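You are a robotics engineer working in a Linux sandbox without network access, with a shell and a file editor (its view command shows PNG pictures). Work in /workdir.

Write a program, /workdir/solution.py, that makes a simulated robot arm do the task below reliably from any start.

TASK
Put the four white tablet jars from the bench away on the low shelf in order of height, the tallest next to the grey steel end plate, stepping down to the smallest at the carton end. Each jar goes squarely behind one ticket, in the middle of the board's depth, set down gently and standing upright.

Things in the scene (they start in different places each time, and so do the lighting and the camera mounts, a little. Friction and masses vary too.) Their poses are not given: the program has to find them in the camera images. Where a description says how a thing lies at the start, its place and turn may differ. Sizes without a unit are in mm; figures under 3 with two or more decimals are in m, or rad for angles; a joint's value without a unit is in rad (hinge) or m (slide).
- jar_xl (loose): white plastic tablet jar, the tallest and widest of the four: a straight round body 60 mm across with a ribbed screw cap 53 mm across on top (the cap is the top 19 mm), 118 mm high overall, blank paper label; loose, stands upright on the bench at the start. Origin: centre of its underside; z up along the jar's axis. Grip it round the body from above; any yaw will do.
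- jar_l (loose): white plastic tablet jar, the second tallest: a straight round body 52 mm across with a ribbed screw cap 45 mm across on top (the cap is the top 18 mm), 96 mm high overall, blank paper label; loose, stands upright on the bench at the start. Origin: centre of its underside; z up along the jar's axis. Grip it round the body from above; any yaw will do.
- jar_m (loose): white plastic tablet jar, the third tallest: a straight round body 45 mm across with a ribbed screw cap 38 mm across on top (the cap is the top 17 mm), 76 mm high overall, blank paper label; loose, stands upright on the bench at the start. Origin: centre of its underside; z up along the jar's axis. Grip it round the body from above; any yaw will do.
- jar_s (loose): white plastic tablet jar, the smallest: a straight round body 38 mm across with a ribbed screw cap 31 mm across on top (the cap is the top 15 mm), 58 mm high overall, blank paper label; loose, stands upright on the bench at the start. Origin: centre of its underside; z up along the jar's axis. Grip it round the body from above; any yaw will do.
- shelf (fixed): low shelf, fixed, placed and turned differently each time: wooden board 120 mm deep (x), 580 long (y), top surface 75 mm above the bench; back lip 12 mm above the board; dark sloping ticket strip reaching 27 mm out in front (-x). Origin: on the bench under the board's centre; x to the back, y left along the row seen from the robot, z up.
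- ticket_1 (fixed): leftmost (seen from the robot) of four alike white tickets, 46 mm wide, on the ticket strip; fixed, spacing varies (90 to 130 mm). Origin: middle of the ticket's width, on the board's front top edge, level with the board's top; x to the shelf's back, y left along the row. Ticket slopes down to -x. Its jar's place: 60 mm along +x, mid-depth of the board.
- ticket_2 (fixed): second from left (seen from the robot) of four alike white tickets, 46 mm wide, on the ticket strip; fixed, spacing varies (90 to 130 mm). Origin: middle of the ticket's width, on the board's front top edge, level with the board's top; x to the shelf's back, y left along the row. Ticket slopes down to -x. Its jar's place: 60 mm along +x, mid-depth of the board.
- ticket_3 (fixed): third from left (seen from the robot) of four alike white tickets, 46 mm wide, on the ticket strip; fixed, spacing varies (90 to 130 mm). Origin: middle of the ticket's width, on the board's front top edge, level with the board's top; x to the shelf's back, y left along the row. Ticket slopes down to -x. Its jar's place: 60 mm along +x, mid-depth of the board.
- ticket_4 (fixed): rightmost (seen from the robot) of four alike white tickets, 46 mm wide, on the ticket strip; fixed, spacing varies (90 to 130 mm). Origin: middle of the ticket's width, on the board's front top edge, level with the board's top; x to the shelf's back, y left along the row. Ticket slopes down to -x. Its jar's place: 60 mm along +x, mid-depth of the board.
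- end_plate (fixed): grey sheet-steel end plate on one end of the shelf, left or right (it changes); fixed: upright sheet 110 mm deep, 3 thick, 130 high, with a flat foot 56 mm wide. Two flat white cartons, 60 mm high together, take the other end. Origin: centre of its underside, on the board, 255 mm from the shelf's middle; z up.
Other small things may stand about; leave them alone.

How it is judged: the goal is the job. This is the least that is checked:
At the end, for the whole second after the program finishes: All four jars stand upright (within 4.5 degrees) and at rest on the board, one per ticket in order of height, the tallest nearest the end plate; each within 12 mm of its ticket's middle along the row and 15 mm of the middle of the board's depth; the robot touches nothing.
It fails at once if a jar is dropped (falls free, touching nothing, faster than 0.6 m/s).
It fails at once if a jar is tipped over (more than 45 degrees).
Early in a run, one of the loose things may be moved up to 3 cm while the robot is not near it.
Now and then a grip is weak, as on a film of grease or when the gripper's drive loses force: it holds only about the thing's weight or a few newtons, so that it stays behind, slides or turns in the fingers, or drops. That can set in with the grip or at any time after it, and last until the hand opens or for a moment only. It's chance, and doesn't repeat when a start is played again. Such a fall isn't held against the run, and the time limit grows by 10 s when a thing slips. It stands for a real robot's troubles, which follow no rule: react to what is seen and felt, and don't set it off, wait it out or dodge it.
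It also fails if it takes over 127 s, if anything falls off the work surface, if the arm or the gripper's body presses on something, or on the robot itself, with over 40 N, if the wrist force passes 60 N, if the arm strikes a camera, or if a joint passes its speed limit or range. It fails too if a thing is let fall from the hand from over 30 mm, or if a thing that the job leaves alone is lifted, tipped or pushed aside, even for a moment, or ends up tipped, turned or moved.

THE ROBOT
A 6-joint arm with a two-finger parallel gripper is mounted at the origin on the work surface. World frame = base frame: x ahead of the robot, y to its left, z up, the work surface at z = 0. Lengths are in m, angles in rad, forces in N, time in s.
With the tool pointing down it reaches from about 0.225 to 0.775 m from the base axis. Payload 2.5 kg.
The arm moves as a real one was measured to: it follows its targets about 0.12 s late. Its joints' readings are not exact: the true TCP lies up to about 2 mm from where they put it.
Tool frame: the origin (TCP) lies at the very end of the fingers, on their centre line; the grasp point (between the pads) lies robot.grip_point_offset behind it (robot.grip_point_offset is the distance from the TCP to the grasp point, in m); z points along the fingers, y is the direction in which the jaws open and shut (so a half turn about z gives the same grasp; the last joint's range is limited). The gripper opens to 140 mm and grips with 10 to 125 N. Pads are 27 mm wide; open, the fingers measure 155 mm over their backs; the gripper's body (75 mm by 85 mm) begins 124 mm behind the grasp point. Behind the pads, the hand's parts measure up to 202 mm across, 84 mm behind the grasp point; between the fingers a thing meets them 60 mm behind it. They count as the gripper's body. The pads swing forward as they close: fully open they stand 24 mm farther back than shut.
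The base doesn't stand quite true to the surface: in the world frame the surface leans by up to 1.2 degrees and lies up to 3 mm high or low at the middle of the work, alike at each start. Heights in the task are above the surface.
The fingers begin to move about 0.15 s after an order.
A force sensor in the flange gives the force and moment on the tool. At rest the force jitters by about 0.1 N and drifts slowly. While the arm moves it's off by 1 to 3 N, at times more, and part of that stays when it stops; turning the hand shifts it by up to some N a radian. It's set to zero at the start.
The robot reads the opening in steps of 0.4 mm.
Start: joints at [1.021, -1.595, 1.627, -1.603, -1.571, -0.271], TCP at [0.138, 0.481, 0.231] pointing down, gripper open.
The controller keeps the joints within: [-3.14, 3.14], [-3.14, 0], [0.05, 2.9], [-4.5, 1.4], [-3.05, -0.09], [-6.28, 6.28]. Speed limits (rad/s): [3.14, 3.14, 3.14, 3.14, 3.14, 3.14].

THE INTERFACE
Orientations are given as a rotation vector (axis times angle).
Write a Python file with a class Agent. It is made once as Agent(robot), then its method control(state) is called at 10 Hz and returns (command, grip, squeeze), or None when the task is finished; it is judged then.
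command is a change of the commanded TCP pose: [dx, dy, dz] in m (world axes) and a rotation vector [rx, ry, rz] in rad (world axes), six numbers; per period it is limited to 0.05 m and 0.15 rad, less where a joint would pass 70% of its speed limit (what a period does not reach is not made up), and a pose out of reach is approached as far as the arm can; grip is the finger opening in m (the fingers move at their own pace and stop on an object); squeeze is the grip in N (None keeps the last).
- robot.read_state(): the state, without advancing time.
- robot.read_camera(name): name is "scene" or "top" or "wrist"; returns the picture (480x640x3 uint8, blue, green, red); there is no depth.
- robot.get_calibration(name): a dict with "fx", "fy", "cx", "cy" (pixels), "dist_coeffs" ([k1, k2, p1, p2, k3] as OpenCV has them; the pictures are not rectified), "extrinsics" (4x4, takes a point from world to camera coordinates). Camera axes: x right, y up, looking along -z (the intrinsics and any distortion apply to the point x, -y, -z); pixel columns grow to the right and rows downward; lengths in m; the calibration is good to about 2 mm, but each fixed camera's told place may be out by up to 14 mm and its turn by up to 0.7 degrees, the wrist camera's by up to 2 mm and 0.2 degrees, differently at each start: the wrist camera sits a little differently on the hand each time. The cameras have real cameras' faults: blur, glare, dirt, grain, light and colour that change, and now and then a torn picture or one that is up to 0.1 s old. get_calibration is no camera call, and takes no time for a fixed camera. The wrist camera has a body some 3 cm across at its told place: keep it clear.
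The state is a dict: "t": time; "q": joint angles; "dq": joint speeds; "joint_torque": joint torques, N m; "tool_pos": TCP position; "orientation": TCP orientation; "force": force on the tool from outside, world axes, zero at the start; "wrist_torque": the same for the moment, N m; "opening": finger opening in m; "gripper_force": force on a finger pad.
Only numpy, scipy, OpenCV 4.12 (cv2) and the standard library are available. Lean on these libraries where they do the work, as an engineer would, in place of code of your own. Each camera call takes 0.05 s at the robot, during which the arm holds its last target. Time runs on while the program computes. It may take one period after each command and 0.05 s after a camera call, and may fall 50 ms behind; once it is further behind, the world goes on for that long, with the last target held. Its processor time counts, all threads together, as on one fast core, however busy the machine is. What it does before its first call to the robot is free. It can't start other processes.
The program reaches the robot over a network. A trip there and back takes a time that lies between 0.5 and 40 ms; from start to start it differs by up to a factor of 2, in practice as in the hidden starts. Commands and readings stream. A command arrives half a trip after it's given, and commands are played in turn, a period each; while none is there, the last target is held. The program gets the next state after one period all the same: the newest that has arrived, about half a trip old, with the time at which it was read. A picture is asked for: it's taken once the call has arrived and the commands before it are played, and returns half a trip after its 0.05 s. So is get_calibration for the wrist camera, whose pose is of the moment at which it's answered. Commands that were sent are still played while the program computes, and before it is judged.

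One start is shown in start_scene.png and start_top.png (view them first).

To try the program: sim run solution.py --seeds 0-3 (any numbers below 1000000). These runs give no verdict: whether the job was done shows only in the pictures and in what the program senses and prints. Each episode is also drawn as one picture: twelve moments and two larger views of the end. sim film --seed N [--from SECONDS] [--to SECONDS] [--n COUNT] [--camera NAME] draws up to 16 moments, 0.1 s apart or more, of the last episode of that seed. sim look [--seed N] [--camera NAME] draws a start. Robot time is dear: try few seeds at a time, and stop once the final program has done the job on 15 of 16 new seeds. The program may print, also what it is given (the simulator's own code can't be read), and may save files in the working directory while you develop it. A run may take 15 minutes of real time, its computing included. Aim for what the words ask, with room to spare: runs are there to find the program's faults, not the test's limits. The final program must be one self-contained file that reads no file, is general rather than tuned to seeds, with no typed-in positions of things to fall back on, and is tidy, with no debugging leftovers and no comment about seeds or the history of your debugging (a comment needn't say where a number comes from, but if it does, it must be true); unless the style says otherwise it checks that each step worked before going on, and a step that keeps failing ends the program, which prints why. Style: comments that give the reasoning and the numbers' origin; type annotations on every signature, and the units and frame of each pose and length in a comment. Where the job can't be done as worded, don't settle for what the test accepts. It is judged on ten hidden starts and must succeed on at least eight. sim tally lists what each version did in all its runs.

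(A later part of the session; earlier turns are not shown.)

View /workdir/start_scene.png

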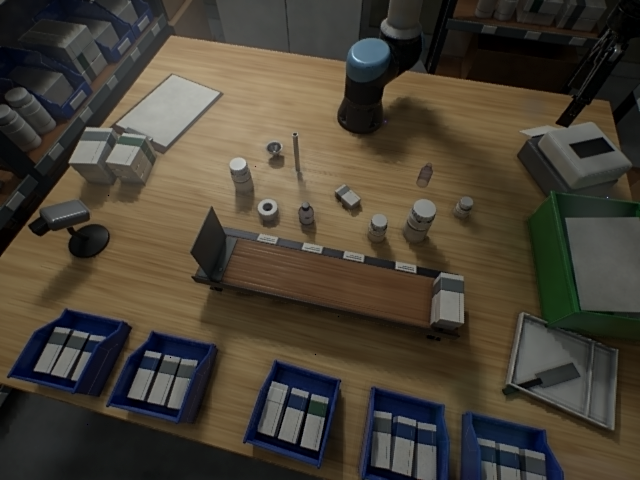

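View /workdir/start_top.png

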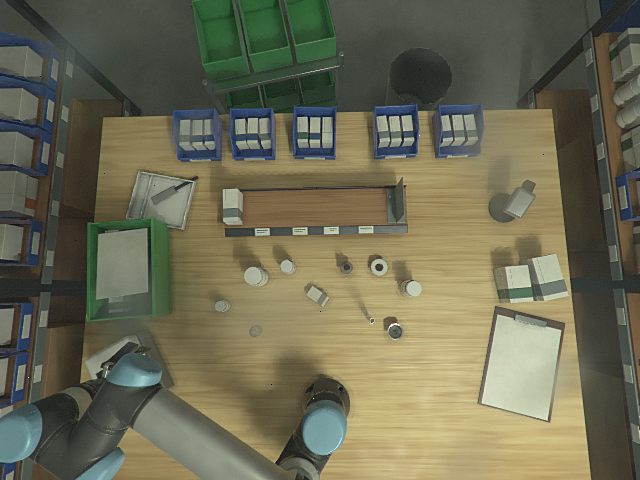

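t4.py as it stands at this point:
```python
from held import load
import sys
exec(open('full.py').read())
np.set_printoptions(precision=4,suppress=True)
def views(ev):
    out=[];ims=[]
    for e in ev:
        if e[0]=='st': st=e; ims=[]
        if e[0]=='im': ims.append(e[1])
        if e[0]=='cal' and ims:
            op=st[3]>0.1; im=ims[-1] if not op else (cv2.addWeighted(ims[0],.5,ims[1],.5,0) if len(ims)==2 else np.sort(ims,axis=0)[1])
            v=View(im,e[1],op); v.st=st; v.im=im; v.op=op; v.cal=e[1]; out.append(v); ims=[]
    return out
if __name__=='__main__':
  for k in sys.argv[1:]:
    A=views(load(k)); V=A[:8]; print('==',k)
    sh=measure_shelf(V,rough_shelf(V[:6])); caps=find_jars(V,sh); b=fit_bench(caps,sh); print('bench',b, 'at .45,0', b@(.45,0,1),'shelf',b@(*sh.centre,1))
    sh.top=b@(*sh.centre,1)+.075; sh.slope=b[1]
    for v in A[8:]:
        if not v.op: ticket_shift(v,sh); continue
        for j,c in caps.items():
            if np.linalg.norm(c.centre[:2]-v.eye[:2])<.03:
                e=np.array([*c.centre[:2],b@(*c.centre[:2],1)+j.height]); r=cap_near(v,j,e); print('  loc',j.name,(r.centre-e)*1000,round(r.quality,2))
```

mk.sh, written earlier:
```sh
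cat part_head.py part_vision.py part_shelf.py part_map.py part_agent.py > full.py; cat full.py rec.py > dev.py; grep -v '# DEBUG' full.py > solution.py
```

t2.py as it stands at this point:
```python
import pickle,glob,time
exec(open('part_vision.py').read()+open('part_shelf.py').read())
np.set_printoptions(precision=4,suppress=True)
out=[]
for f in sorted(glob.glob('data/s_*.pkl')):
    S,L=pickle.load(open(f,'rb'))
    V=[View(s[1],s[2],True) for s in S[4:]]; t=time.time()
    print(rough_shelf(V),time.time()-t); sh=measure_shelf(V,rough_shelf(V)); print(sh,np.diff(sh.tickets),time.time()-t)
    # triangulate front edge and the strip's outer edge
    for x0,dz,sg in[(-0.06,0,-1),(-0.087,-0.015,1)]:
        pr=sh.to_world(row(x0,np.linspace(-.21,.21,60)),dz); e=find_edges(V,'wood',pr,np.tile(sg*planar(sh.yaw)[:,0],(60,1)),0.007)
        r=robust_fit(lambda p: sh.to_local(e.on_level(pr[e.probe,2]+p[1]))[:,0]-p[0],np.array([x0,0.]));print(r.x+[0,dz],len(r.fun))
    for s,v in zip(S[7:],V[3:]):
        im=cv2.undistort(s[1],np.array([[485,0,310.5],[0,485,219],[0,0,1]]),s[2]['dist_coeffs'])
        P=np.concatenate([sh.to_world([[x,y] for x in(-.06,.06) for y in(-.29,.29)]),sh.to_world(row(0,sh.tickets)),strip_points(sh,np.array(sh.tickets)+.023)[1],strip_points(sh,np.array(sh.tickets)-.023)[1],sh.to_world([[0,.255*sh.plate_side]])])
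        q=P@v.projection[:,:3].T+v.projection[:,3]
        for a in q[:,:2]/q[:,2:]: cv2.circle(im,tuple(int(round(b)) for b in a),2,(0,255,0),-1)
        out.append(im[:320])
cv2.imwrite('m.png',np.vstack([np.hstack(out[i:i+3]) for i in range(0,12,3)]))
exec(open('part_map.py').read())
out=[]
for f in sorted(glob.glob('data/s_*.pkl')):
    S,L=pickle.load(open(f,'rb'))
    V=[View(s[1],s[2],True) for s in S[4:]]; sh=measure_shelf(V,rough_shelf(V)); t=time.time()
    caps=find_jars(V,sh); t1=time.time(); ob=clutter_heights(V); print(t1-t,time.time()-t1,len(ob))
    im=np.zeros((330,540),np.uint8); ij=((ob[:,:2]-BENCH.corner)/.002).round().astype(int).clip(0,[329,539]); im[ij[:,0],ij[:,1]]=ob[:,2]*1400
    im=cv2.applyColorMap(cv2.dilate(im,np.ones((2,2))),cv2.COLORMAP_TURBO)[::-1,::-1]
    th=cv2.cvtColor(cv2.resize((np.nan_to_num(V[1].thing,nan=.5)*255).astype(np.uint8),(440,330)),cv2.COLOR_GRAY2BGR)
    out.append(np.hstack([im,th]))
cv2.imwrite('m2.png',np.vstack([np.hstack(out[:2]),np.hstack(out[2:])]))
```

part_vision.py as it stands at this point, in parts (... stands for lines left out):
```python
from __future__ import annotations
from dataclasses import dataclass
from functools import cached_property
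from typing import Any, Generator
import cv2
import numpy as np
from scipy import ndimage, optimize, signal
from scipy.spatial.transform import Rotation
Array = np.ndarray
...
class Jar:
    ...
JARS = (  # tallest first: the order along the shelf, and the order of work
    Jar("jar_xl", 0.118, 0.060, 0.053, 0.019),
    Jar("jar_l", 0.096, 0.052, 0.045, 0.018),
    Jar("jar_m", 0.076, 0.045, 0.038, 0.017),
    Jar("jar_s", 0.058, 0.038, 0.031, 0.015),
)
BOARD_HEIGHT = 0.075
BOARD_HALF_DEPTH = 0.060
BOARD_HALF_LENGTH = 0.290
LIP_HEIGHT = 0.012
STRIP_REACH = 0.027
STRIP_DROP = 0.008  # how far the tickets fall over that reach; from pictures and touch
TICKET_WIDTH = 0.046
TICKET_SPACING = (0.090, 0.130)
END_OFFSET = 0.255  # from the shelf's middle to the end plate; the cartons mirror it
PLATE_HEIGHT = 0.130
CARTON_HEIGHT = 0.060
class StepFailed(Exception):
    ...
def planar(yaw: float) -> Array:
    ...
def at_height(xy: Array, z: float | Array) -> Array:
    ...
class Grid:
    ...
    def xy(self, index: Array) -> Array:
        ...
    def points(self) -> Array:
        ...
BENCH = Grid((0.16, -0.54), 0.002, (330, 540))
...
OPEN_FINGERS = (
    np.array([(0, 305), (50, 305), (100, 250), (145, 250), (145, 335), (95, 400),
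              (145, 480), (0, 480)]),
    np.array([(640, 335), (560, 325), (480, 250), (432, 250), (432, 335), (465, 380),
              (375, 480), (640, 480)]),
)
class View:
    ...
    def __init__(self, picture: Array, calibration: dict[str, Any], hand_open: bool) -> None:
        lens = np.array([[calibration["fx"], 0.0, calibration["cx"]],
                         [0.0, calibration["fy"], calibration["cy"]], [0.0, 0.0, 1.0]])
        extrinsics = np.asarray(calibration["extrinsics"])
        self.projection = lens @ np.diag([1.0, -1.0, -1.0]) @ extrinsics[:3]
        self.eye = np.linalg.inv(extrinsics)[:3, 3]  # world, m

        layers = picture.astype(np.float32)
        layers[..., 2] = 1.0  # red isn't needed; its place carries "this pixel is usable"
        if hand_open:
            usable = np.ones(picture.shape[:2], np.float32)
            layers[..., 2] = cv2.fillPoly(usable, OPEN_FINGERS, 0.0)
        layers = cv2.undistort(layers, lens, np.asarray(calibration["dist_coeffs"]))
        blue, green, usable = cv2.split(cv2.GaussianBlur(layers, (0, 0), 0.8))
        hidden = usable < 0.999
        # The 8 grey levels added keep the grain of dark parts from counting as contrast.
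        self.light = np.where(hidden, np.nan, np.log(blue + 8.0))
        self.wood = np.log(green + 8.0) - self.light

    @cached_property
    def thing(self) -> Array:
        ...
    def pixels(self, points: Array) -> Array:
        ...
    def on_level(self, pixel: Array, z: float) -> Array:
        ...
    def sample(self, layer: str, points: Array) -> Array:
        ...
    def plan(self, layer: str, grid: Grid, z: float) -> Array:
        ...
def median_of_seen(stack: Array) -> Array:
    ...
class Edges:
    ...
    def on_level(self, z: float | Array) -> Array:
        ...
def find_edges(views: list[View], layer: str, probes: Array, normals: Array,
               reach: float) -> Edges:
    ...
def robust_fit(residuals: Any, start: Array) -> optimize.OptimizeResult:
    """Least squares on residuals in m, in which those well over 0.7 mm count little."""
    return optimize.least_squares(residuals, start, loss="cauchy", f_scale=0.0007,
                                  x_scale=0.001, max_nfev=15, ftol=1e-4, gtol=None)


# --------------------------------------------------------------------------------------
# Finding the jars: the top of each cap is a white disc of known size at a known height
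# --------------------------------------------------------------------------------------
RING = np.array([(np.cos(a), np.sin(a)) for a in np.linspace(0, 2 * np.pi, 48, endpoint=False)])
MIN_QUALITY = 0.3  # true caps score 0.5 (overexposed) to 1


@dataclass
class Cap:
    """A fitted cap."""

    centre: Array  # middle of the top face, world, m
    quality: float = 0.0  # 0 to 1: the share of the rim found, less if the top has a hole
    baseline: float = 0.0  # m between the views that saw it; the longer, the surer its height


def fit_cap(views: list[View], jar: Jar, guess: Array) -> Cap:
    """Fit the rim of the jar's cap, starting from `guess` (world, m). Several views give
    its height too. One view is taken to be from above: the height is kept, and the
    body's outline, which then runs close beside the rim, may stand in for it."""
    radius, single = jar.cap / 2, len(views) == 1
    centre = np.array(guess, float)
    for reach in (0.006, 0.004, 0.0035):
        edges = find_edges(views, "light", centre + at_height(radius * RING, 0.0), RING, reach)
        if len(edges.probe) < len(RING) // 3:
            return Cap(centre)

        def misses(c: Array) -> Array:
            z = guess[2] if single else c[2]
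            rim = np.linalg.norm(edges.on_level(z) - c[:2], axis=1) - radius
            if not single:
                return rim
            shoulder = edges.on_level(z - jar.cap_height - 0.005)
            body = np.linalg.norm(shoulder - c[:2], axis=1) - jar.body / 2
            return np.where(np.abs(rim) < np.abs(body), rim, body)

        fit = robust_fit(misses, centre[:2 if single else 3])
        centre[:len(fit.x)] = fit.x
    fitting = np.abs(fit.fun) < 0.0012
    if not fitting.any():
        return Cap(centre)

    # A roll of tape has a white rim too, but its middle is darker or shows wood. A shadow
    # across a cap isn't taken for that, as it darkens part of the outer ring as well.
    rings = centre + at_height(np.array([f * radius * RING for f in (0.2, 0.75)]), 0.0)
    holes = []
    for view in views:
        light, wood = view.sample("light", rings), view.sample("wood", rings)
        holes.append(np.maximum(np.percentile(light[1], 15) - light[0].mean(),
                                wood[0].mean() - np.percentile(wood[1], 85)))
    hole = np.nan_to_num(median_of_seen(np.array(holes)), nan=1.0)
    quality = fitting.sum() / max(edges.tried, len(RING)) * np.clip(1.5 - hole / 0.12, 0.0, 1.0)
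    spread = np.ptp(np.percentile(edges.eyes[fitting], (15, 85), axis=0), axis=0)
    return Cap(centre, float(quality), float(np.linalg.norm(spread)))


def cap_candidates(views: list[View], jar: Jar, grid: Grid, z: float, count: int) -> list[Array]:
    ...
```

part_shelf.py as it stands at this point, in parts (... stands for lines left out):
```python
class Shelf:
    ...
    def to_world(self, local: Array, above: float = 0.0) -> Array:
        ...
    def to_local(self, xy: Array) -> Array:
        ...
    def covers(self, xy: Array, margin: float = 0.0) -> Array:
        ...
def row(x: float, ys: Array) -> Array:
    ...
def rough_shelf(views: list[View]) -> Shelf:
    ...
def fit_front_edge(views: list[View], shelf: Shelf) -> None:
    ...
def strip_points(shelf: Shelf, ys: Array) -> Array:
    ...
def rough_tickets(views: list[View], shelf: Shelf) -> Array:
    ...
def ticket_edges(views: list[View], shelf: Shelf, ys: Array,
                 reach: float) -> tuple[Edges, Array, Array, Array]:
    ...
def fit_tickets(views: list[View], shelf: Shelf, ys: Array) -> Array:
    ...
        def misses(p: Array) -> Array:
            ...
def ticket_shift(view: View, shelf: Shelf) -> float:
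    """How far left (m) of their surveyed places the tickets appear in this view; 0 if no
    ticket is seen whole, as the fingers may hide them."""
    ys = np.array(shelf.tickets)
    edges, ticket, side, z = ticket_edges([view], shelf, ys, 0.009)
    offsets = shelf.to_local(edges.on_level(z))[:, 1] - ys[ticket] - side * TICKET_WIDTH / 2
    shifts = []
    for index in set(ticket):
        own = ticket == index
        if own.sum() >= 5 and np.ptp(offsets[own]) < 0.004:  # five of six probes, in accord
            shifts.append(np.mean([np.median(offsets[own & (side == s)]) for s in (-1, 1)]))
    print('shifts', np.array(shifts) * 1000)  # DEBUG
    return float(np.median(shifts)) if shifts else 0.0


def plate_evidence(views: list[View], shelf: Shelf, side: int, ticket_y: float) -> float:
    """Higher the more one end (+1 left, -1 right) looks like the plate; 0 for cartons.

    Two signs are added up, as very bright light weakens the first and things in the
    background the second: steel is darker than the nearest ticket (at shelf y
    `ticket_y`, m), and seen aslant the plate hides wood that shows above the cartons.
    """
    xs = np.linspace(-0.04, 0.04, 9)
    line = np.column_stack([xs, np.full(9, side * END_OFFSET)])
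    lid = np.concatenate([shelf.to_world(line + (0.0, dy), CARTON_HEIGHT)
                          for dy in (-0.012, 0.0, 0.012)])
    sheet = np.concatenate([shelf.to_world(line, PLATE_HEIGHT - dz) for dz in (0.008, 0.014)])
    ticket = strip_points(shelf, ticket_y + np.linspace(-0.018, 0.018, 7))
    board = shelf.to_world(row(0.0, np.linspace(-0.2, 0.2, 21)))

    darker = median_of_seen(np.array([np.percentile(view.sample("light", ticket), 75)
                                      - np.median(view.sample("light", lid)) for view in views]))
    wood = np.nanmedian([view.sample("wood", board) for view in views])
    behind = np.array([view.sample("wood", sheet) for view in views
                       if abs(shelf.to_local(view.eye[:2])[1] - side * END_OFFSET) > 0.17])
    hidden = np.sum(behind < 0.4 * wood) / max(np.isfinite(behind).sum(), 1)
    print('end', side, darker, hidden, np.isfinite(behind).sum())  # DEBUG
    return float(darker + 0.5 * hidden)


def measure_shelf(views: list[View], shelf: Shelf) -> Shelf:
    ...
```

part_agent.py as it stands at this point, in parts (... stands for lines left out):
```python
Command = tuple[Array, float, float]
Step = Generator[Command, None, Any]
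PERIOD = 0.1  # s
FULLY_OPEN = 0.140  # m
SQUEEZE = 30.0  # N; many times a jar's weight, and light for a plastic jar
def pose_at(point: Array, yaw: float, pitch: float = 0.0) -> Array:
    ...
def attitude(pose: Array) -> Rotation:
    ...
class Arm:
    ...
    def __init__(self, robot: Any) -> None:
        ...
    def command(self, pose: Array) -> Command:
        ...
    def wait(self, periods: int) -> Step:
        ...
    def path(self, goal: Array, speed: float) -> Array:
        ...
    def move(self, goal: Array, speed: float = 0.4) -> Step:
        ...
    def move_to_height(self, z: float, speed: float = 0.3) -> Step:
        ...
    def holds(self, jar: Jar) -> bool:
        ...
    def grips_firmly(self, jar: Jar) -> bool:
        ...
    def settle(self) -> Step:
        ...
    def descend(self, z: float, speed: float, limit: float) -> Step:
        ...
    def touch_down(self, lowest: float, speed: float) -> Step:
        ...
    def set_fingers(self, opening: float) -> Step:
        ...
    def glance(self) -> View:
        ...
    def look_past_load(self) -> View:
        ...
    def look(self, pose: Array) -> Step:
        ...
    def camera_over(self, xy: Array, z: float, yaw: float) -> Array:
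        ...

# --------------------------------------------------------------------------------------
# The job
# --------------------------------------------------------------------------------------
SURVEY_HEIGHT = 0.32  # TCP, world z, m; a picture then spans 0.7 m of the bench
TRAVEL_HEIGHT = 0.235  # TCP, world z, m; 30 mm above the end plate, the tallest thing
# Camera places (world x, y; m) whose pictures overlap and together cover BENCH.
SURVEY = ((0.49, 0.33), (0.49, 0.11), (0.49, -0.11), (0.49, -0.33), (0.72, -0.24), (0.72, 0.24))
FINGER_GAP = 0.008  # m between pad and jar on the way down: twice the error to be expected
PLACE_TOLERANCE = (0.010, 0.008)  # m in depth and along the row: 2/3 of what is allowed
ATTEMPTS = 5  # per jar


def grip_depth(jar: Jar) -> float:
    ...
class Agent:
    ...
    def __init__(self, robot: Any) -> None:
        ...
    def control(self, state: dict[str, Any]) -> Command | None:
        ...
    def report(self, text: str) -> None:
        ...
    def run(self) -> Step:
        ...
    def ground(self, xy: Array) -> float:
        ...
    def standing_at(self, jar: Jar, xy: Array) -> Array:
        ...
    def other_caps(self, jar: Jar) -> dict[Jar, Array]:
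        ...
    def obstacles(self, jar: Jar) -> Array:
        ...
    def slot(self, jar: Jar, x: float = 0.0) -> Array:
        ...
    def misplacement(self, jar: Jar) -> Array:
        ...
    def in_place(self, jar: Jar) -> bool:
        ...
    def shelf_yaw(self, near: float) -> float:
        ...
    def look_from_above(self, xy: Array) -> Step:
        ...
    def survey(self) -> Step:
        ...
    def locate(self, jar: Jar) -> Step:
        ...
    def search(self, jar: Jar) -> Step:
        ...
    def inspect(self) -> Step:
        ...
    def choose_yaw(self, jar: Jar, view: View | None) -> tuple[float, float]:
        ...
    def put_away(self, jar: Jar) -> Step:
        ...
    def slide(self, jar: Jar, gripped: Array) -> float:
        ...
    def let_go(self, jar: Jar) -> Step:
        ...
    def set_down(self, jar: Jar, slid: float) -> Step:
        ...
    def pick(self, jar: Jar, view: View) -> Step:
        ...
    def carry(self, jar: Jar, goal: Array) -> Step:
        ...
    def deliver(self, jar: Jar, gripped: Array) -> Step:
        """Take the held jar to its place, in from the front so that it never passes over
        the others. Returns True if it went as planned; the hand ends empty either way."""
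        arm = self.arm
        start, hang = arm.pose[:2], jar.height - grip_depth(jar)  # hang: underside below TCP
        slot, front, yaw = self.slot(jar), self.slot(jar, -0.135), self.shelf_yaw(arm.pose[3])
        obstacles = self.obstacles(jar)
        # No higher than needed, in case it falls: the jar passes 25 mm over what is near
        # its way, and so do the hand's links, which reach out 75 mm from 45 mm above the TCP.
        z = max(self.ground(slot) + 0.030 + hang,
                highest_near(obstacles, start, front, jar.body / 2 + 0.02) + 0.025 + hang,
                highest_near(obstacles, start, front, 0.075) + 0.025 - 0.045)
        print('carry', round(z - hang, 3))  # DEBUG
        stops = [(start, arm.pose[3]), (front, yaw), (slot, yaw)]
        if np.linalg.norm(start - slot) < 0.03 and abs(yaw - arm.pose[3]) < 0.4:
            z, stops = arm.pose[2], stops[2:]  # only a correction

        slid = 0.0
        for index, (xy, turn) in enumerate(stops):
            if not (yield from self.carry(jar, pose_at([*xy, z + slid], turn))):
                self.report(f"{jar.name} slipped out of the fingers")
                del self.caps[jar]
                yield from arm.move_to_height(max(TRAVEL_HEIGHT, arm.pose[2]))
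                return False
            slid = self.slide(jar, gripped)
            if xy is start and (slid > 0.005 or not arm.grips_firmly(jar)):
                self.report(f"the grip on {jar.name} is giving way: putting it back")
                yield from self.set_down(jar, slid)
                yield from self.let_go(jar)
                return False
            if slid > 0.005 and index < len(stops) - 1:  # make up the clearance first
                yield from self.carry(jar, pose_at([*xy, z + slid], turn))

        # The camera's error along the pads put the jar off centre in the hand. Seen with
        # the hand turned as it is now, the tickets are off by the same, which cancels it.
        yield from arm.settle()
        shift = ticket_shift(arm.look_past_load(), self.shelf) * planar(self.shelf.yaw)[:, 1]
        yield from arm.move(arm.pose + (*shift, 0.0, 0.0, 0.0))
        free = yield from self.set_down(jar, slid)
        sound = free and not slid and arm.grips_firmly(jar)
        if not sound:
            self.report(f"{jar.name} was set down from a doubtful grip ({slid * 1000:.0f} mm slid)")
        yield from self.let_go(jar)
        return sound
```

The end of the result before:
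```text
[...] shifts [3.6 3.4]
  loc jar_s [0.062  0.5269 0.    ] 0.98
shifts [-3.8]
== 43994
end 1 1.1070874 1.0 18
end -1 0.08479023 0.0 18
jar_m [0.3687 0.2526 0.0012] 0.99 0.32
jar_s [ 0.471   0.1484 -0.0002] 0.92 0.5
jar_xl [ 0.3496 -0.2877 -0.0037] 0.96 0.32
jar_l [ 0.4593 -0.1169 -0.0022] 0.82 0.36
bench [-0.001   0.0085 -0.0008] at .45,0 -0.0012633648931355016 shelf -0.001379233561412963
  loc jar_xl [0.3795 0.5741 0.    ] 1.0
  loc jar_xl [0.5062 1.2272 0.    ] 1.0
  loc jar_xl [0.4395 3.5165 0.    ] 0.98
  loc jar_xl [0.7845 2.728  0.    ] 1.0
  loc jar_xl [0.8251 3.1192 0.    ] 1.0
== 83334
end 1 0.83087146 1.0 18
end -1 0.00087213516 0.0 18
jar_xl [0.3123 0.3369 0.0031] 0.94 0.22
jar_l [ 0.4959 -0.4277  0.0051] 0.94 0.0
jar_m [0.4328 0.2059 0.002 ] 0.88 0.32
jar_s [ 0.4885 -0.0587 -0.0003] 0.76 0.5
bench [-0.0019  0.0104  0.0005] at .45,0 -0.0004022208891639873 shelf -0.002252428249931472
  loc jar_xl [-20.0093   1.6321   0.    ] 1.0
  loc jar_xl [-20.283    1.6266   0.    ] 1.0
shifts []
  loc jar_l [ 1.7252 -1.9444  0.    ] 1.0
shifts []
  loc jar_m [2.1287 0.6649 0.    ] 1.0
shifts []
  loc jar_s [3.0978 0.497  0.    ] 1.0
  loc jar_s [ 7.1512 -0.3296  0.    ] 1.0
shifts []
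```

```bash
cd /workdir; cat > t5.py <<'E'
from t4 import *
out=[]
for k in sys.argv[1:]:
    A=views(load(k)); V=A[:8]; print('==',k)
    sh=measure_shelf(V,rough_shelf(V[:6]))
    for jar in JARS:
        gs=[g for g in cap_candidates(V,jar,BENCH,jar.height,30) if not sh.covers(g[:2],.005)][:5]; l=jar.name
        for g in gs:
            c=fit_cap(V,jar,g)
            if c.quality>.2:
                face=c.centre+at_height(np.concatenate([f*jar.cap/2*RING for f in(.1,.4,.7)]),0.)
                sd=median_of_seen(np.array([v.sample('light',face).std() for v in V])); w=median_of_seen(np.array([v.sample('wood',face).mean() for v in V]))
                l+=f" | {c.centre[0]:.3f},{c.centre[1]:.3f},{(c.centre[2]-jar.height)*1000:.0f} q{c.quality:.2f} b{c.baseline:.2f} sd{sd:.2f} w{w:.2f}"
        print(l)
    sh.top=.075+.0075*sh.centre[1]; sh.slope=.0075
    for v in A[8:]:
        if not v.op and v.st[2][2]>0.1 and sh.covers(v.st[2][:2]) and v.st[2][2]-.075>.03:
            ys=np.array(sh.tickets); e,t,s,z=ticket_edges([v],sh,ys,.009); o=sh.to_local(e.on_level(z))[:,1]-ys[t]-s*.023
            print('  ',[(int(i),np.round(o[t==i]*1000,1).tolist()) for i in set(t)])
E
python3 t5.py 109720 170275 227651 43994 83334 | grep -v ^end
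```

```text
== 109720
jar_xl | 0.486,-0.069,-1 q0.59 b0.29 sd0.00 w0.00 | 0.475,-0.201,-12 q0.26 b0.40 sd0.02 w0.01 | 0.475,-0.222,11 q0.27 b0.22 sd0.10 w0.02 | 0.635,-0.382,9 q0.32 b0.00 sd0.04 w0.15 | 0.467,0.418,-4 q0.32 b0.25 sd0.07 w0.22
jar_l | 0.472,-0.209,-0 q0.53 b0.33 sd0.00 w0.00 | 0.256,-0.235,8 q0.75 b0.00 sd0.19 w0.01 | 0.463,-0.288,7 q0.24 b0.22 sd0.12 w0.12 | 0.513,0.194,-7 q0.30 b0.39 sd0.10 w0.03 | 0.480,-0.063,3 q0.21 b0.48 sd0.00 w0.00
jar_m | 0.513,0.200,2 q0.58 b0.39 sd0.00 w0.00 | 0.381,-0.317,-18 q0.40 b0.32 sd0.04 w0.00 | 0.748,0.236,-3 q0.32 b0.22 sd0.03 w0.22 | 0.486,-0.053,-1 q0.22 b0.48 sd0.04 w0.00 | 0.471,-0.219,-3 q0.23 b0.30 sd0.03 w0.00
jar_s | 0.378,-0.316,-2 q0.47 b0.32 sd0.00 w0.00 | 0.506,0.204,2 q0.28 b0.49 sd0.00 w0.00 | 0.744,0.232,1 q0.27 b0.22 sd0.03 w0.22 | 0.518,0.208,3 q0.27 b0.39 sd0.02 w0.00 | 0.544,-0.331,10 q0.29 b0.33 sd0.05 w0.18
   [(0, [-0.6, 3.8, -0.6, 3.8, -0.6, 3.8]), (1, [-1.0, 3.4, 0.2, -5.4, 1.0, -1.0]), (2, [6.2, -3.8, -7.8])]
   [(0, [-1.0, 3.8, -1.0, 3.8, -1.0, 3.8]), (1, [-1.4, -2.2, -3.4, 4.6])]
   [(0, [-7.0, -0.6, -0.6, -2.6, 1.4, -1.8]), (1, [-7.4, -1.4, -7.4, -1.4, -7.4, -1.4]), (2, [-6.2, -6.2, -6.2])]
   [(1, [3.4, 3.4, 3.4]), (2, [-1.4, 3.4, -1.4, 3.4, -1.4, 3.4]), (3, [-1.4, 7.8, -3.0])]
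   [(2, [3.4, 3.4, 3.4]), (3, [-1.8, -1.8, 3.0, -1.8, 3.4])]
== 170275
jar_xl | 0.401,-0.235,-2 q0.57 b0.25 sd0.02 w0.01 | 0.412,-0.214,2 q0.43 b0.22 sd0.10 w0.06 | 0.299,0.340,-20 q0.44 b0.32 sd0.10 w0.06 | 0.678,0.442,5 q0.31 b0.00 sd0.08 w0.02 | 0.384,0.370,-2 q0.33 b0.25 sd0.05 w0.19
jar_l | 0.305,0.341,3 q0.89 b0.25 sd0.01 w0.05 | 0.419,0.325,5 q0.38 b0.22 sd0.32 w0.23 | 0.418,0.293,9 q0.42 b0.22 sd0.22 w0.20 | 0.643,0.313,7 q0.30 b0.16 sd0.18 w0.29 | 0.372,-0.290,-5 q0.34 b0.32 sd0.14 w0.03
jar_m | 0.364,-0.292,-2 q0.81 b0.32 sd0.02 w0.01 | 0.295,0.344,9 q0.45 b0.31 sd0.01 w0.05 | 0.636,0.323,14 q0.36 b0.16 sd0.17 w0.28 | 0.308,-0.316,-1 q0.42 b0.25 sd0.23 w0.02 | 0.295,-0.131,-3 q0.45 b0.17 sd0.08 w0.20
jar_s | 0.295,-0.315,-2 q0.96 b0.25 sd0.02 w0.01 | 0.357,-0.294,2 q0.31 b0.32 sd0.02 w0.01 | 0.635,0.335,0 q0.32 b0.16 sd0.07 w0.28 | 0.285,0.347,11 q0.43 b0.31 sd0.01 w0.04 | 0.738,0.030,2 q0.26 b0.48 sd0.03 w0.25
   [(0, [-1.0, 0.2, -1.0, 0.2, -1.0, 0.2]), (1, [0.6, 4.2, 4.6, 4.6, 0.6])]
   [(0, [-1.0, 0.2, -0.6, 0.2, -0.6, 0.2]), (1, [5.4, 1.0, 7.8, 1.4, 1.4])]
   [(0, [-0.6, -0.2, -0.2]), (1, [-1.0, -0.2, -0.6, -0.2, -1.0, 0.2]), (2, [-8.2, -7.8, 0.6]), (3, [-7.8, 1.0, 1.0])]
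   [(0, [1.0, 1.0, 1.0]), (1, [-0.6, -0.2, -0.6, -0.2, -0.6, -0.2]), (2, [-2.6, 1.0, 8.2, 1.0, 7.0, 1.0])]
   [(1, [-8.2, 6.2, -5.0, 1.8, -6.2, 4.2]), (2, [-8.2, -3.8, -8.2, -3.8, -8.2, -3.8]), (3, [-5.8, -5.8, -5.8])]
   [(2, [-0.6, -0.6, -1.0]), (3, [-0.6, -0.6, -1.0, -0.6, -0.6, -0.6])]
== 227651
jar_xl | 0.442,0.104,-0 q0.96 b0.49 sd0.00 w-0.01 | 0.753,-0.274,14 q0.30 b0.18 sd0.07 w0.25 | 0.411,-0.234,-6 q0.29 b0.32 sd0.16 w0.03 | 0.763,-0.130,16 q0.28 b0.18 sd0.05 w0.26
jar_l | 0.404,-0.235,-1 q0.98 b0.32 sd0.01 w0.01 | 0.756,-0.214,7 q0.31 b0.18 sd0.06 w0.26 | 0.754,-0.235,1 q0.36 b0.18 sd0.07 w0.26 | 0.251,-0.233,-3 q0.68 b0.00 sd0.25 w0.00 | 0.436,0.105,9 q0.31 b0.38 sd0.00 w-0.00
jar_m | 0.402,0.377,3 q0.69 b0.26 sd0.01 w0.01 | 0.399,-0.236,4 q0.28 b0.32 sd0.01 w0.00 | 0.559,-0.058,-6 q0.27 b0.35 sd0.17 w0.04 | 0.765,-0.064,-3 q0.27 b0.18 sd0.04 w0.26 | 0.763,-0.226,9 q0.26 b0.18 sd0.03 w0.25
jar_s | 0.560,-0.055,-1 q0.94 b0.49 sd0.01 w0.01 | 0.772,0.051,-6 q0.25 b0.42 sd0.06 w0.27 | 0.227,-0.235,4 q0.28 b0.22 sd0.26 w0.02 | 0.768,0.004,13 q0.33 b0.48 sd0.06 w0.26 | 0.775,-0.276,-5 q0.29 b0.18 sd0.03 w0.24
   [(0, [0.2, 4.2, 0.2, 4.2, 0.2, 4.2]), (1, [5.0, 5.0, 5.0])]
   [(0, [3.8, 6.2, 4.6]), (1, [0.2, 4.6, 0.2, 4.6, 0.2, 4.6]), (2, [3.4, 3.4, 3.4])]
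   [(0, [4.2, 6.2, -1.4]), (1, [-0.2, 3.8, 3.8]), (2, [2.6, 4.6, 2.6, 5.0, 2.6, 5.0]), (3, [2.6, 3.8, 2.6, 3.8, 2.6, 3.8])]
   [(2, [-3.4, -3.4, -3.4]), (3, [-5.4, -3.0, -5.4, -3.0, -5.4, -3.0])]
== 43994
jar_xl | 0.350,-0.288,-4 q0.96 b0.32 sd0.01 w0.01 | 0.464,-0.119,-5 q0.26 b0.50 sd0.23 w0.04 | 0.381,0.250,5 q0.28 b0.28 sd0.26 w0.10 | 0.709,-0.048,5 q0.31 b0.32 sd0.28 w0.28
jar_l | 0.459,-0.117,-2 q0.82 b0.36 sd0.01 w0.01 | 0.373,0.256,-18 q0.46 b0.32 sd0.14 w0.02 | 0.342,-0.284,8 q0.29 b0.25 sd0.01 w0.01 | 0.446,-0.224,-3 q0.28 b0.42 sd0.23 w0.27
jar_m | 0.369,0.253,1 q0.99 b0.32 sd0.00 w0.01 | 0.455,-0.114,5 q0.28 b0.50 sd0.01 w0.01 | 0.337,-0.281,23 q0.25 b0.25 sd0.01 w0.01 | 0.697,0.275,-3 q0.27 b0.20 sd0.04 w0.28 | 0.470,0.147,-9 q0.25 b0.46 sd0.20 w0.04
jar_s | 0.471,0.148,-0 q0.92 b0.50 sd0.01 w0.02 | 0.362,0.254,5 q0.32 b0.35 sd0.00 w0.02 | 0.220,-0.231,-16 q0.45 b0.22 sd0.37 w0.05 | 0.691,0.270,0 q0.31 b0.20 sd0.04 w0.28
== 83334
jar_xl | 0.312,0.337,3 q0.94 b0.22 sd0.01 w0.03 | 0.584,0.013,2 q0.32 b0.46 sd0.07 w0.29 | 0.584,-0.086,-13 q0.37 b0.17 sd0.06 w0.28 | 0.494,-0.415,10 q0.31 b0.00 sd0.09 w0.03 | 0.606,-0.331,10 q0.31 b0.17 sd0.13 w0.31
jar_l | 0.496,-0.428,5 q0.94 b0.00 sd0.01 w0.03 | 0.437,0.206,-17 q0.40 b0.32 sd0.06 w0.03 | 0.778,-0.120,6 q0.35 b0.17 sd0.05 w0.24 | 0.777,-0.089,-3 q0.41 b0.17 sd0.14 w0.25
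jar_m | 0.433,0.206,2 q0.88 b0.32 sd0.01 w0.03 | 0.767,0.182,-10 q0.34 b0.31 sd0.16 w0.26 | 0.779,-0.102,6 q0.28 b0.12 sd0.05 w0.24 | 0.775,-0.087,8 q0.30 b0.17 sd0.20 w0.25 | 0.769,0.145,-2 q0.34 b0.31 sd0.19 w0.26
jar_s | 0.489,-0.059,-0 q0.76 b0.50 sd0.01 w0.03 | 0.765,0.176,3 q0.32 b0.31 sd0.06 w0.26 | 0.428,0.205,5 q0.30 b0.32 sd0.01 w0.03 | 0.770,0.040,-11 q0.32 b0.47 sd0.09 w0.25 | 0.767,0.146,4 q0.33 b0.31 sd0.15 w0.25
   [(0, [-3.4, 2.2, -3.0, 2.2, -3.4, 2.2]), (1, [-3.0, 2.2, -3.0, 1.8, -3.0, 1.8])]
   [(0, [-1.0, -2.6, -5.4, -6.6, -4.2, 7.4]), (1, [-3.4, 2.2, -3.4, 2.2, -3.4, 1.8]), (2, [3.0, 3.0, 3.0])]
   [(1, [1.0, 3.4, 4.6, 3.4, 7.4, 3.4]), (2, [-2.6, 3.4, -2.6, 3.4, -2.6, 3.4]), (3, [3.0, 3.0, 3.0])]
   [(2, [-6.2, 5.0, -3.8, 4.6, 1.8, 8.2]), (3, [1.0, 3.8, -1.8, 3.8, -1.8, 3.8])]
```

```bash
cd /workdir; python3 - <<'E'
s=open('part_vision.py').read()
a=s.index("    # A roll of tape has"); b=s.index("    spread = ")
s=s[:a]+'''    quality = fitting.sum() / max(edges.tried, len(RING)) * face_quality(views, centre, radius)
'''+s[b:]
s=s.replace('''def fit_cap(''','''def face_quality(views: list[View], centre: Array, radius: float) -> float:
    """0 to 1: how much the disc at `centre` (world, m) with `radius` (m) looks like a cap's
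    top, as against wood grain, a roll of tape with its hole, or shiny metal."""
    rings = centre + at_height(np.array([f * radius * RING for f in (0.2, 0.5, 0.75)]), 0.0)
    faults = []
    for view in views:
        light, wood = view.sample("light", rings), view.sample("wood", rings)
        if len(views) > 1:
            uneven = light.std()
        else:  # the hand's shadow may lie across it, but that darkens the outer ring too
            uneven = np.percentile(light[2], 15) - light[0].mean()
        faults.append((uneven, wood.mean(axis=1).max() / view.usual_wood))
    uneven, woody = np.nan_to_num(median_of_seen(np.array(faults)), nan=1.0)
    # Caps measure up to about 0.02 and 0.15, the other things from 0.15 or 0.7 upwards.
    return float(np.interp(uneven, (0.05, 0.16), (1, 0)) * np.interp(woody, (0.4, 0.8), (1, 0)))


def fit_cap(''')
s=s.replace("less if the top has a hole","times the face's quality").replace('''        self.wood = np.log(green + 8.0) - self.light
''','''        self.wood = np.log(green + 8.0) - self.light
        # Most of any picture is wood. The floor is for pictures so bright that it turns white.
        self.usual_wood = max(float(np.nanmedian(self.wood[::8, ::8])), 0.1)
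''')
open('part_vision.py','w').write(s)
s=open('part_shelf.py').read()
a=s.index("        own = ticket == index"); b=s.index("    print('shifts'")
s=s[:a]+'''        right, left = (offsets[(ticket == index) & (side == s)] for s in (-1, 1))
        # Both edges must be straight, and as far apart as a ticket is wide, plus blur.
        if (len(right) == len(left) == 3 and max(np.ptp(right), np.ptp(left)) < 0.0015
                and -0.001 < left.mean() - right.mean() < 0.007):
            shifts.append((left.mean() + right.mean()) / 2)
'''+s[b:]
s=s.replace('''    board = shelf.to_world(row(0.0, np.linspace(-0.2, 0.2, 21)))
''','').replace('''    wood = np.nanmedian([view.sample("wood", board) for view in views])
''','').replace('''view.sample("wood", sheet) for view''','''view.sample("wood", sheet) / view.usual_wood for view''').replace("behind < 0.4 * wood","behind < 0.45")
open('part_shelf.py','w').write(s)
s=open('part_agent.py').read()
s=s.replace("SURVEY = ((0.49, 0.33), (0.49, 0.11), (0.49, -0.11), (0.49, -0.33), (0.72, -0.24), (0.72, 0.24))","""SURVEY = ((0.49, 0.38), (0.49, 0.20), (0.49, 0.0), (0.49, -0.20), (0.49, -0.38),
          (0.72, -0.24), (0.72, 0.24))""")
s=s.replace('''        # The camera's error along the pads put the jar off centre in the hand. Seen with
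        # the hand turned as it is now, the tickets are off by the same, which cancels it.
        yield from arm.settle()
        shift = ticket_shift(arm.look_past_load(), self.shelf) * planar(self.shelf.yaw)[:, 1]
''','''        # Line the jar up with its ticket as this camera sees both with the hand turned as
        # it is now: that way the errors of camera and arm cancel along the row.
        yield from arm.settle()
        shift = (ticket_shift(arm.look_past_load(), self.shelf) * planar(self.shelf.yaw)[:, 1]
                 - gripped[0] * planar(yaw)[:, 0])
''')
open('part_agent.py','w').write(s)
E
sh mk.sh; python3 t4.py 109720 170275 227651 43994 83334 | grep -v 'shifts \[\]'
```

```text
== 109720
end 1 0.0 0.0 18
end -1 0.12884188 1.0 18
jar_xl [ 0.4857 -0.0685 -0.0011] 0.59 0.29
jar_m [0.5134 0.2001 0.0016] 0.58 0.39
jar_l [ 0.472  -0.2089 -0.0005] 0.53 0.33
jar_s [ 0.3778 -0.3162 -0.002 ] 0.47 0.32
bench [ 0.0022  0.006  -0.0008] at .45,0 0.00022821111285244817 shelf 0.0004293325199254275
  loc jar_xl [-0.3029 -0.5791  0.    ] 1.0
shifts [1.2]
shifts [1.2]
shifts [2.3333]
shifts [1.3333]
shifts [1.1333]
  loc jar_l [-1.398  -0.9272  0.    ] 1.0
shifts [-2.4]
shifts [-2.4]
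shifts [-2.2]
shifts [-4.2]
  loc jar_m [-0.0719 -0.5945  0.    ] 1.0
shifts [-0.7333]
shifts [-0.6]
shifts [0.0667]
shifts [1.]
shifts [0.8]
  loc jar_s [-0.1903  1.3653  0.    ] 0.98
== 170275
end 1 0.12645793 0.0 23
end -1 0.83404446 1.0 18
jar_s [ 0.295  -0.3148 -0.0016] 0.96 0.25
jar_l [0.3049 0.3414 0.0034] 0.89 0.25
jar_m [ 0.364  -0.2923 -0.0017] 0.81 0.32
jar_xl [ 0.4009 -0.2351 -0.0018] 0.57 0.25
bench [0.0019 0.0083 0.0001] at .45,0 0.0009566230404584936 shelf 0.0017037942682473725
  loc jar_xl [5.0568 1.5448 0.    ] 1.0
shifts [-0.7333]
shifts [-0.6667]
  loc jar_l [3.6469 2.2777 0.    ] 1.0
shifts [-0.7333]
shifts [-0.8]
  loc jar_m [-1.1807 -2.2055  0.    ] 0.98
shifts [-5.6667]
shifts [-5.7333]
  loc jar_s [0.0273 0.7495 0.    ] 1.0
shifts [-1.1333]
shifts [-1.2667]
== 227651
end 1 0.5855832 1.0 18
end -1 0.02706647 0.1111111111111111 18
jar_xl [ 0.4419  0.1037 -0.    ] 0.96 0.49
jar_l [ 0.4043 -0.2347 -0.0015] 0.98 0.32
jar_s [ 0.5597 -0.055  -0.0014] 0.94 0.49
jar_m [0.4023 0.3768 0.0028] 0.69 0.26
bench [ 0.003   0.0064 -0.0012] at .45,0 0.00012119533706140238 shelf 4.0099551593811246e-05
  loc jar_xl [1.2512 3.1182 0.    ] 1.0
shifts [2.2]
  loc jar_l [3.4729 3.2675 0.    ] 1.0
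shifts [2.2]
  loc jar_m [3.1177 3.8453 0.    ] 1.0
shifts [3.6 3.4]
  loc jar_s [0.062  0.5269 0.    ] 0.98
shifts [-3.7333]
== 43994
end 1 1.1070874 1.0 18
end -1 0.08479023 0.0 18
jar_m [0.3687 0.2526 0.0012] 0.99 0.32
jar_s [ 0.471   0.1484 -0.0002] 0.92 0.5
jar_xl [ 0.3496 -0.2877 -0.0037] 0.96 0.32
jar_l [ 0.4593 -0.1169 -0.0022] 0.82 0.36
bench [-0.001   0.0085 -0.0008] at .45,0 -0.0012633648931355016 shelf -0.001379233561412963
  loc jar_xl [0.3795 0.5741 0.    ] 1.0
  loc jar_xl [0.5062 1.2272 0.    ] 1.0
  loc jar_xl [0.4395 3.5165 0.    ] 0.98
  loc jar_xl [0.7845 2.728  0.    ] 1.0
  loc jar_xl [0.8251 3.1192 0.    ] 1.0
== 83334
end 1 0.83087146 1.0 18
end -1 0.00087213516 0.0 18
jar_xl [0.3123 0.3369 0.0031] 0.94 0.22
jar_l [ 0.4959 -0.4277  0.0051] 0.94 0.0
jar_m [0.4328 0.2059 0.002 ] 0.88 0.32
jar_s [ 0.4885 -0.0587 -0.0003] 0.76 0.5
bench [-0.0019  0.0104  0.0005] at .45,0 -0.0004022208891639873 shelf -0.002252428249931472
  loc jar_xl [-20.0093   1.6321   0.    ] 1.0
  loc jar_xl [-20.283    1.6266   0.    ] 1.0
shifts [-0.3333 -0.6667]
  loc jar_l [ 1.7252 -1.9444  0.    ] 1.0
shifts [-0.3333]
  loc jar_m [2.1287 0.6649 0.    ] 1.0
shifts [0.8]
  loc jar_s [3.0978 0.497  0.    ] 1.0
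  loc jar_s [ 7.1512 -0.3296  0.    ] 1.0
shifts [1.6]
```

```bash
cd /workdir; sim run dev.py --seeds 4-9 > o.txt; grep -v 'in hand 0.[3-9]. other 0.[0-3]' o.txt
```

```text
seed 4: ran (73.47 s, 0.72 s of it while the program computed)
  peaks (forces smoothed over 0.04 s; joint_speed as a share of its limit): {'wrist_N': 8.09, 'joint_speed': 0.36}
  printed:
    key 16345
    end 1 -0.049955368 0.0 18
    end -1 0.93829584 0.16666666666666666 18
    jar_l [0.5183 0.3335 0.0009] 0.83 0.29
    jar_m [ 0.4897 -0.4328 -0.0063] 0.89 0.18
    jar_s [ 0.5004  0.0174 -0.0021] 0.66 0.46
    jar_xl [ 0.5058 -0.2319 -0.0035] 0.64 0.29
    [0.6815 0.0722] -0.07668006070101327 0.07632819219095625 0.01168895664806346 [-0.1592 -0.0589  0.0591  0.1596] bench [ 0.0094  0.0092 -0.0064]
     14.0 s  found the jars and the shelf, its end plate on the right
    rooms [52.6626 52.6626] 1
    locate jar_xl [0.2293 0.5593 0.    ] 1.0
    rooms [52.4274     inf] 1
       gripped [-1.  0. 66.]
        in hand 0.67 other 0.41 at [ 0.  0. -0.]
    carry 0.104
    shifts [-3.6667]
    touch True True -1.9
     27.7 s  jar_xl set down
    rooms [17.0867 17.0867] 106
    locate jar_l [ 1.1622 -2.6895  0.    ] 1.0
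    rooms [19.9897 26.0195] 106
       gripped [-0.5  0.  66. ]
    carry 0.105
    shifts [-3.8]
    touch True True -0.9
     40.3 s  jar_l set down
    rooms [inf inf] 86
    locate jar_m [-1.7617 -1.862   0.    ] 1.0
    rooms [inf inf] 86
       gripped [-0.5  0.  64. ]
    carry 0.106
    shifts []
    touch True True -4.0
     55.5 s  jar_m set down
    rooms [18.7745 18.7745] 31
    locate jar_s [ 0.1771 -0.1653  0.    ] 1.0
    rooms [18.8427 28.7293] 31
       gripped [-1.  0. 46.]
    carry 0.107
    shifts [-2.6]
    touch True True -2.5
     68.2 s  jar_s set down
     70.4 s  jar_m stands +3.7 mm along the row and -0.6 mm in depth from its place
     70.4 s  jar_s stands +0.4 mm along the row and -1.3 mm in depth from its place
     71.9 s  jar_xl stands -1.4 mm along the row and -0.8 mm in depth from its place
     71.9 s  jar_l stands -1.0 mm along the row and -0.9 mm in depth from its place
     71.9 s  done
seed 5: ran (75.21 s, 0.72 s of it while the program computed)
  peaks (forces smoothed over 0.04 s; joint_speed as a share of its limit): {'wrist_N': 8.17, 'joint_speed': 0.59}
  printed:
    key 43994
    end 1 1.1048372 1.0 18
    end -1 0.081501484 0.0 18
    jar_m [0.3685 0.2528 0.0008] 1.0 0.44
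    jar_s [ 0.4711  0.1483 -0.0001] 0.96 0.44
    jar_l [ 0.4596 -0.1169 -0.0019] 0.94 0.33
    jar_xl [ 0.3499 -0.2878 -0.0033] 0.9 0.29
    [0.6028 0.004 ] -0.03775235386654008 0.07376717633417713 0.0029083662557349878 [ 0.1618  0.0449 -0.062  -0.1589] bench [-0.0003  0.0071 -0.001 ]
     13.7 s  found the jars and the shelf, its end plate on the left
    rooms [19.1276 19.1276] 13
    locate jar_xl [-0.0709  0.5212  0.    ] 1.0
    rooms [57.8486 54.5044] 13
       gripped [-1.5  0.  66. ]
    carry 0.157
    shifts [-0.8667]
    touch True True -0.6
     28.1 s  jar_xl set down
    rooms [18.0073 18.0073] 3
    locate jar_l [0.0547 0.1345 0.    ] 1.0
    rooms [26.3158 56.0304] 3
       gripped [-1.  0. 66.]
    carry 0.157
    shifts [-0.6]
    touch True True 0.0
     42.0 s  jar_l set down
    rooms [6.5312 6.5312] 18
    locate jar_m [-0.0865  0.7371  0.    ] 1.0
    rooms [19.3021 24.9728] 28
       gripped [-1.5  0.  64. ]
    carry 0.157
    shifts [-0.4667]
    touch True True -0.2
     55.6 s  jar_m set down
    rooms [22.4069 22.4069] 3
    locate jar_s [0.0097 0.3442 0.    ] 1.0
    rooms [22.4344     inf] 3
       gripped [-0.5  0.  46. ]
    carry 0.157
    shifts [-0.2667 -0.6667]
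    touch True True 0.2
     69.9 s  jar_s set down
     72.2 s  jar_m stands +1.1 mm along the row and +1.1 mm in depth from its place
     72.2 s  jar_s stands -0.5 mm along the row and +0.8 mm in depth from its place
     73.7 s  jar_xl stands +0.4 mm along the row and +0.2 mm in depth from its place
     73.7 s  jar_l stands -0.5 mm along the row and +0.7 mm in depth from its place
     73.7 s  done
seed 6: ran (30.81 s, 0.31 s of it while the program computed)
  peaks (forces smoothed over 0.04 s; joint_speed as a share of its limit): {'wrist_N': 1.44, 'joint_speed': 0.26}
  printed:
    key 298625
    torn 1.9167 24
    torn 3.3583 22
    torn 6.1667 22
    torn 7.6083 21
    torn 9.25 23
    torn 11.4917 23
    torn 14.475 22
     14.5 s  the survey failed: only 2 of the four tickets found
    torn 16.4167 23
    torn 18.5583 23
    torn 21.575 23
    torn 23.0167 21
    torn 24.4583 22
    torn 28.0167 21
    torn 29.2583 22
     29.3 s  the survey failed: only 3 of the four tickets found
     29.3 s  giving up: two surveys failed
seed 7: ran (76.83 s, 0.7 s of it while the program computed)
  peaks (forces smoothed over 0.04 s; joint_speed as a share of its limit): {'wrist_N': 8.86, 'joint_speed': 0.45}
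  printed:
    key 100900
    torn 7.525 30
    end 1 0.9012191 1.0 18
    end -1 -0.046616077 0.0 18
    jar_xl [ 0.4032 -0.3888 -0.0019] 0.8 0.18
    jar_m [ 0.4769 -0.0517 -0.0006] 0.68 0.45
    jar_l [ 0.4088 -0.1751 -0.0003] 0.68 0.36
    jar_s [0.4646 0.1297 0.0021] 0.52 0.33
    [ 0.6535 -0.0441] -0.04859819287307266 0.07679304442662041 0.008528007575288703 [ 0.1743  0.0628 -0.0581 -0.164 ] bench [ 0.0029  0.0075 -0.0003]
     14.2 s  found the jars and the shelf, its end plate on the left
    rooms [20.1356 20.1356] 22
    locate jar_xl [ 0.2053 -0.0259  0.    ] 1.0
    rooms [22.4799 19.073 ] 27
       gripped [-2.5  1.  66. ]
    carry 0.157
    shifts [-3.2667]
    touch True True -1.7
     29.2 s  jar_xl set down
    rooms [11.0685 11.0685] 12
    locate jar_l [-0.1336  0.4711  0.    ] 1.0
    rooms [10.3352 12.438 ] 17
       gripped [-0.5  0.  66. ]
    carry 0.157
    shifts [-3.5333]
    touch True True -1.3
     43.4 s  jar_l set down
    rooms [22.9888 22.9888] 87
    locate jar_m [ 1.7974 -0.8143  0.    ] 1.0
    rooms [17.7723  6.1684] 42
       gripped [-2.5  1.  64. ]
    carry 0.106
    shifts [-3.1333]
    touch True True -0.7
     55.6 s  jar_m set down
    rooms [12.7023 12.7023] -33
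    locate jar_s [0.8205 2.0261 0.    ] 1.0
    rooms [36.5737 23.6856] -93
       gripped [ 1.5  0.  46. ]
    carry 0.157
    shifts [1.4]
    touch True True -0.3
     71.4 s  jar_s set down
     73.8 s  jar_m stands +0.1 mm along the row and -1.4 mm in depth from its place
     73.8 s  jar_s stands +1.9 mm along the row and -0.5 mm in depth from its place
     75.3 s  jar_xl stands -0.5 mm along the row and -1.6 mm in depth from its place
     75.3 s  jar_l stands -0.6 mm along the row and -0.7 mm in depth from its place
     75.3 s  done
seed 8: ran (73.68 s, 0.72 s of it while the program computed)
  peaks (forces smoothed over 0.04 s; joint_speed as a share of its limit): {'wrist_N': 8.96, 'joint_speed': 0.42}
  printed:
    key 411829
    torn 11.2333 48
    end 1 0.11809158 0.0 26
    end -1 1.149004 1.0 18
    jar_xl [ 0.4092 -0.3219 -0.0023] 0.99 0.36
    jar_s [ 0.4536  0.0506 -0.001 ] 0.94 0.41
    jar_l [ 0.3931 -0.1631 -0.0014] 0.91 0.36
    jar_m [ 0.3493 -0.407  -0.0039] 0.94 0.18
    [ 0.565  -0.0439] 0.06292880972687281 0.07743522751228314 0.007040494708853652 [-0.1581 -0.0589  0.0486  0.1644] bench [ 0.007   0.0087 -0.0025]
     14.2 s  found the jars and the shelf, its end plate on the right
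    rooms [19.2377 19.2377] 29
    locate jar_xl [-0.2967 -0.4738  0.    ] 1.0
    rooms [56.2042 18.2851] 29
       gripped [-1.  1. 66.]
        in hand 0.67 other 0.43 at [ 0.  0. -0.]
    carry 0.12
        in hand 0.61 other 0.40 at [ 0.  0. -1.]
    shifts [-3.6]
    touch True True -1.6
     27.4 s  jar_xl set down
    rooms [19.3688 19.3688] 39
    locate jar_l [ 0.37   -0.8544  0.    ] 1.0
    rooms [43.1755 20.7766] 39
       gripped [-0.5  1.  66. ]
        in hand 0.61 other 0.40 at [ 0.  0. -0.]
    carry 0.106
    shifts [-3.8]
    touch True True -1.5
     39.8 s  jar_l set down
    rooms [11.9618 11.9618] 14
    locate jar_m [-0.4192  0.2882  0.    ] 1.0
    rooms [   inf 24.529] 14
       gripped [-1.5  1.  64. ]
    carry 0.106
        in hand 0.67 other 0.43 at [ 0.  0. -0.]
    shifts []
    touch True True -3.2
     53.7 s  jar_m set down
    rooms [-3.8067 -3.8067] 4
    locate jar_s [0.7214 0.7215 0.    ] 0.98
    rooms [-4.572  37.6089] 4
       gripped [-1.  0. 46.]
    carry 0.145
    shifts []
    touch True True -0.8
     68.2 s  jar_s set down
     70.7 s  jar_m stands +3.9 mm along the row and -0.7 mm in depth from its place
     70.7 s  jar_s stands +3.0 mm along the row and -1.6 mm in depth from its place
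     72.1 s  jar_xl stands -0.6 mm along the row and -1.1 mm in depth from its place
     72.1 s  jar_l stands -0.8 mm along the row and -1.5 mm in depth from its place
     72.1 s  done
seed 9: ran (89.09 s, 0.75 s of it while the program computed)
  peaks (forces smoothed over 0.04 s; joint_speed as a share of its limit): {'wrist_N': 8.15, 'joint_speed': 0.57}
  printed:
    key 90480
    torn 7.325 68
    end 1 0.009480715 0.7777777777777778 18
    end -1 0.61870384 1.0 18
    jar_m [0.3303 0.2648 0.002 ] 0.99 0.33
    jar_xl [0.4551 0.2425 0.0026] 0.9 0.44
    jar_s [ 0.3649 -0.3173 -0.0023] 0.86 0.29
    jar_l [ 0.4161 -0.216  -0.0017] 0.81 0.44
    [0.6255 0.0241] 0.061026960569130206 0.07718772607418396 0.0032782855032284074 [-0.1584 -0.0664  0.0433  0.1712] bench [ 0.0058  0.008  -0.0019]
     13.8 s  found the jars and the shelf, its end plate on the right
    rooms [18.6729 18.6729] -72
    locate jar_xl [-0.3035  1.9401  0.    ] 0.98
    rooms [21.6204 18.0388] -62
       gripped [ 1.5 -1.  66. ]
    carry 0.145
    shifts [1.2]
    touch True True -0.6
     27.7 s  jar_xl set down
    rooms [1.9996 1.9996] 38
    locate jar_l [-0.2614 -0.0073  0.    ] 1.0
    rooms [16.3479  5.6654] 98
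       gripped [-1.  0. 66.]
    carry 0.106
     36.4 s  the grip on jar_l is giving way: putting it back
    touch True True -0.9
    rooms [18.2846 18.2846] 93
    locate jar_l [ 0.5686 -0.1392  0.    ] 1.0
    rooms [19.8552 -2.4486] 88
       gripped [-1.  0. 66.]
    carry 0.106
    shifts [-2.2]
    touch True True -2.0
     52.4 s  jar_l set down
    rooms [15.6296 15.6296] -12
    locate jar_m [0.0729 1.8665 0.    ] 1.0
    rooms [23.1638 57.6514] -87
       gripped [-0.5  0.  64. ]
    carry 0.145
    shifts [-0.2]
    touch True True -2.1
     67.6 s  jar_m set down
    rooms [11.4115 11.4115] 43
    locate jar_s [-0.4186  0.0317  0.    ] 1.0
    rooms [57.13   79.3198] 43
       gripped [-2.  0. 46.]
    carry 0.145
    shifts [-1.4]
    touch True True -2.8
     83.7 s  jar_s set down
     86.1 s  jar_m stands -1.3 mm along the row and +0.1 mm in depth from its place
     86.1 s  jar_s stands +1.6 mm along the row and -0.4 mm in depth from its place
     87.6 s  jar_xl stands +1.1 mm along the row and +0.3 mm in depth from its place
     87.6 s  jar_l stands -0.0 mm along the row and -0.1 mm in depth from its place
     87.6 s  done
seed 4 drawn, picture: /workdir/pics/film_17_4.png
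seed 5 drawn, picture: /workdir/pics/film_17_5.png
seed 6 drawn, picture: /workdir/pics/film_17_6.png
seed 7 drawn, picture: /workdir/pics/film_17_7.png
seed 8 drawn, picture: /workdir/pics/film_17_8.png
seed 9 drawn, picture: /workdir/pics/film_17_9.png
6 run
```

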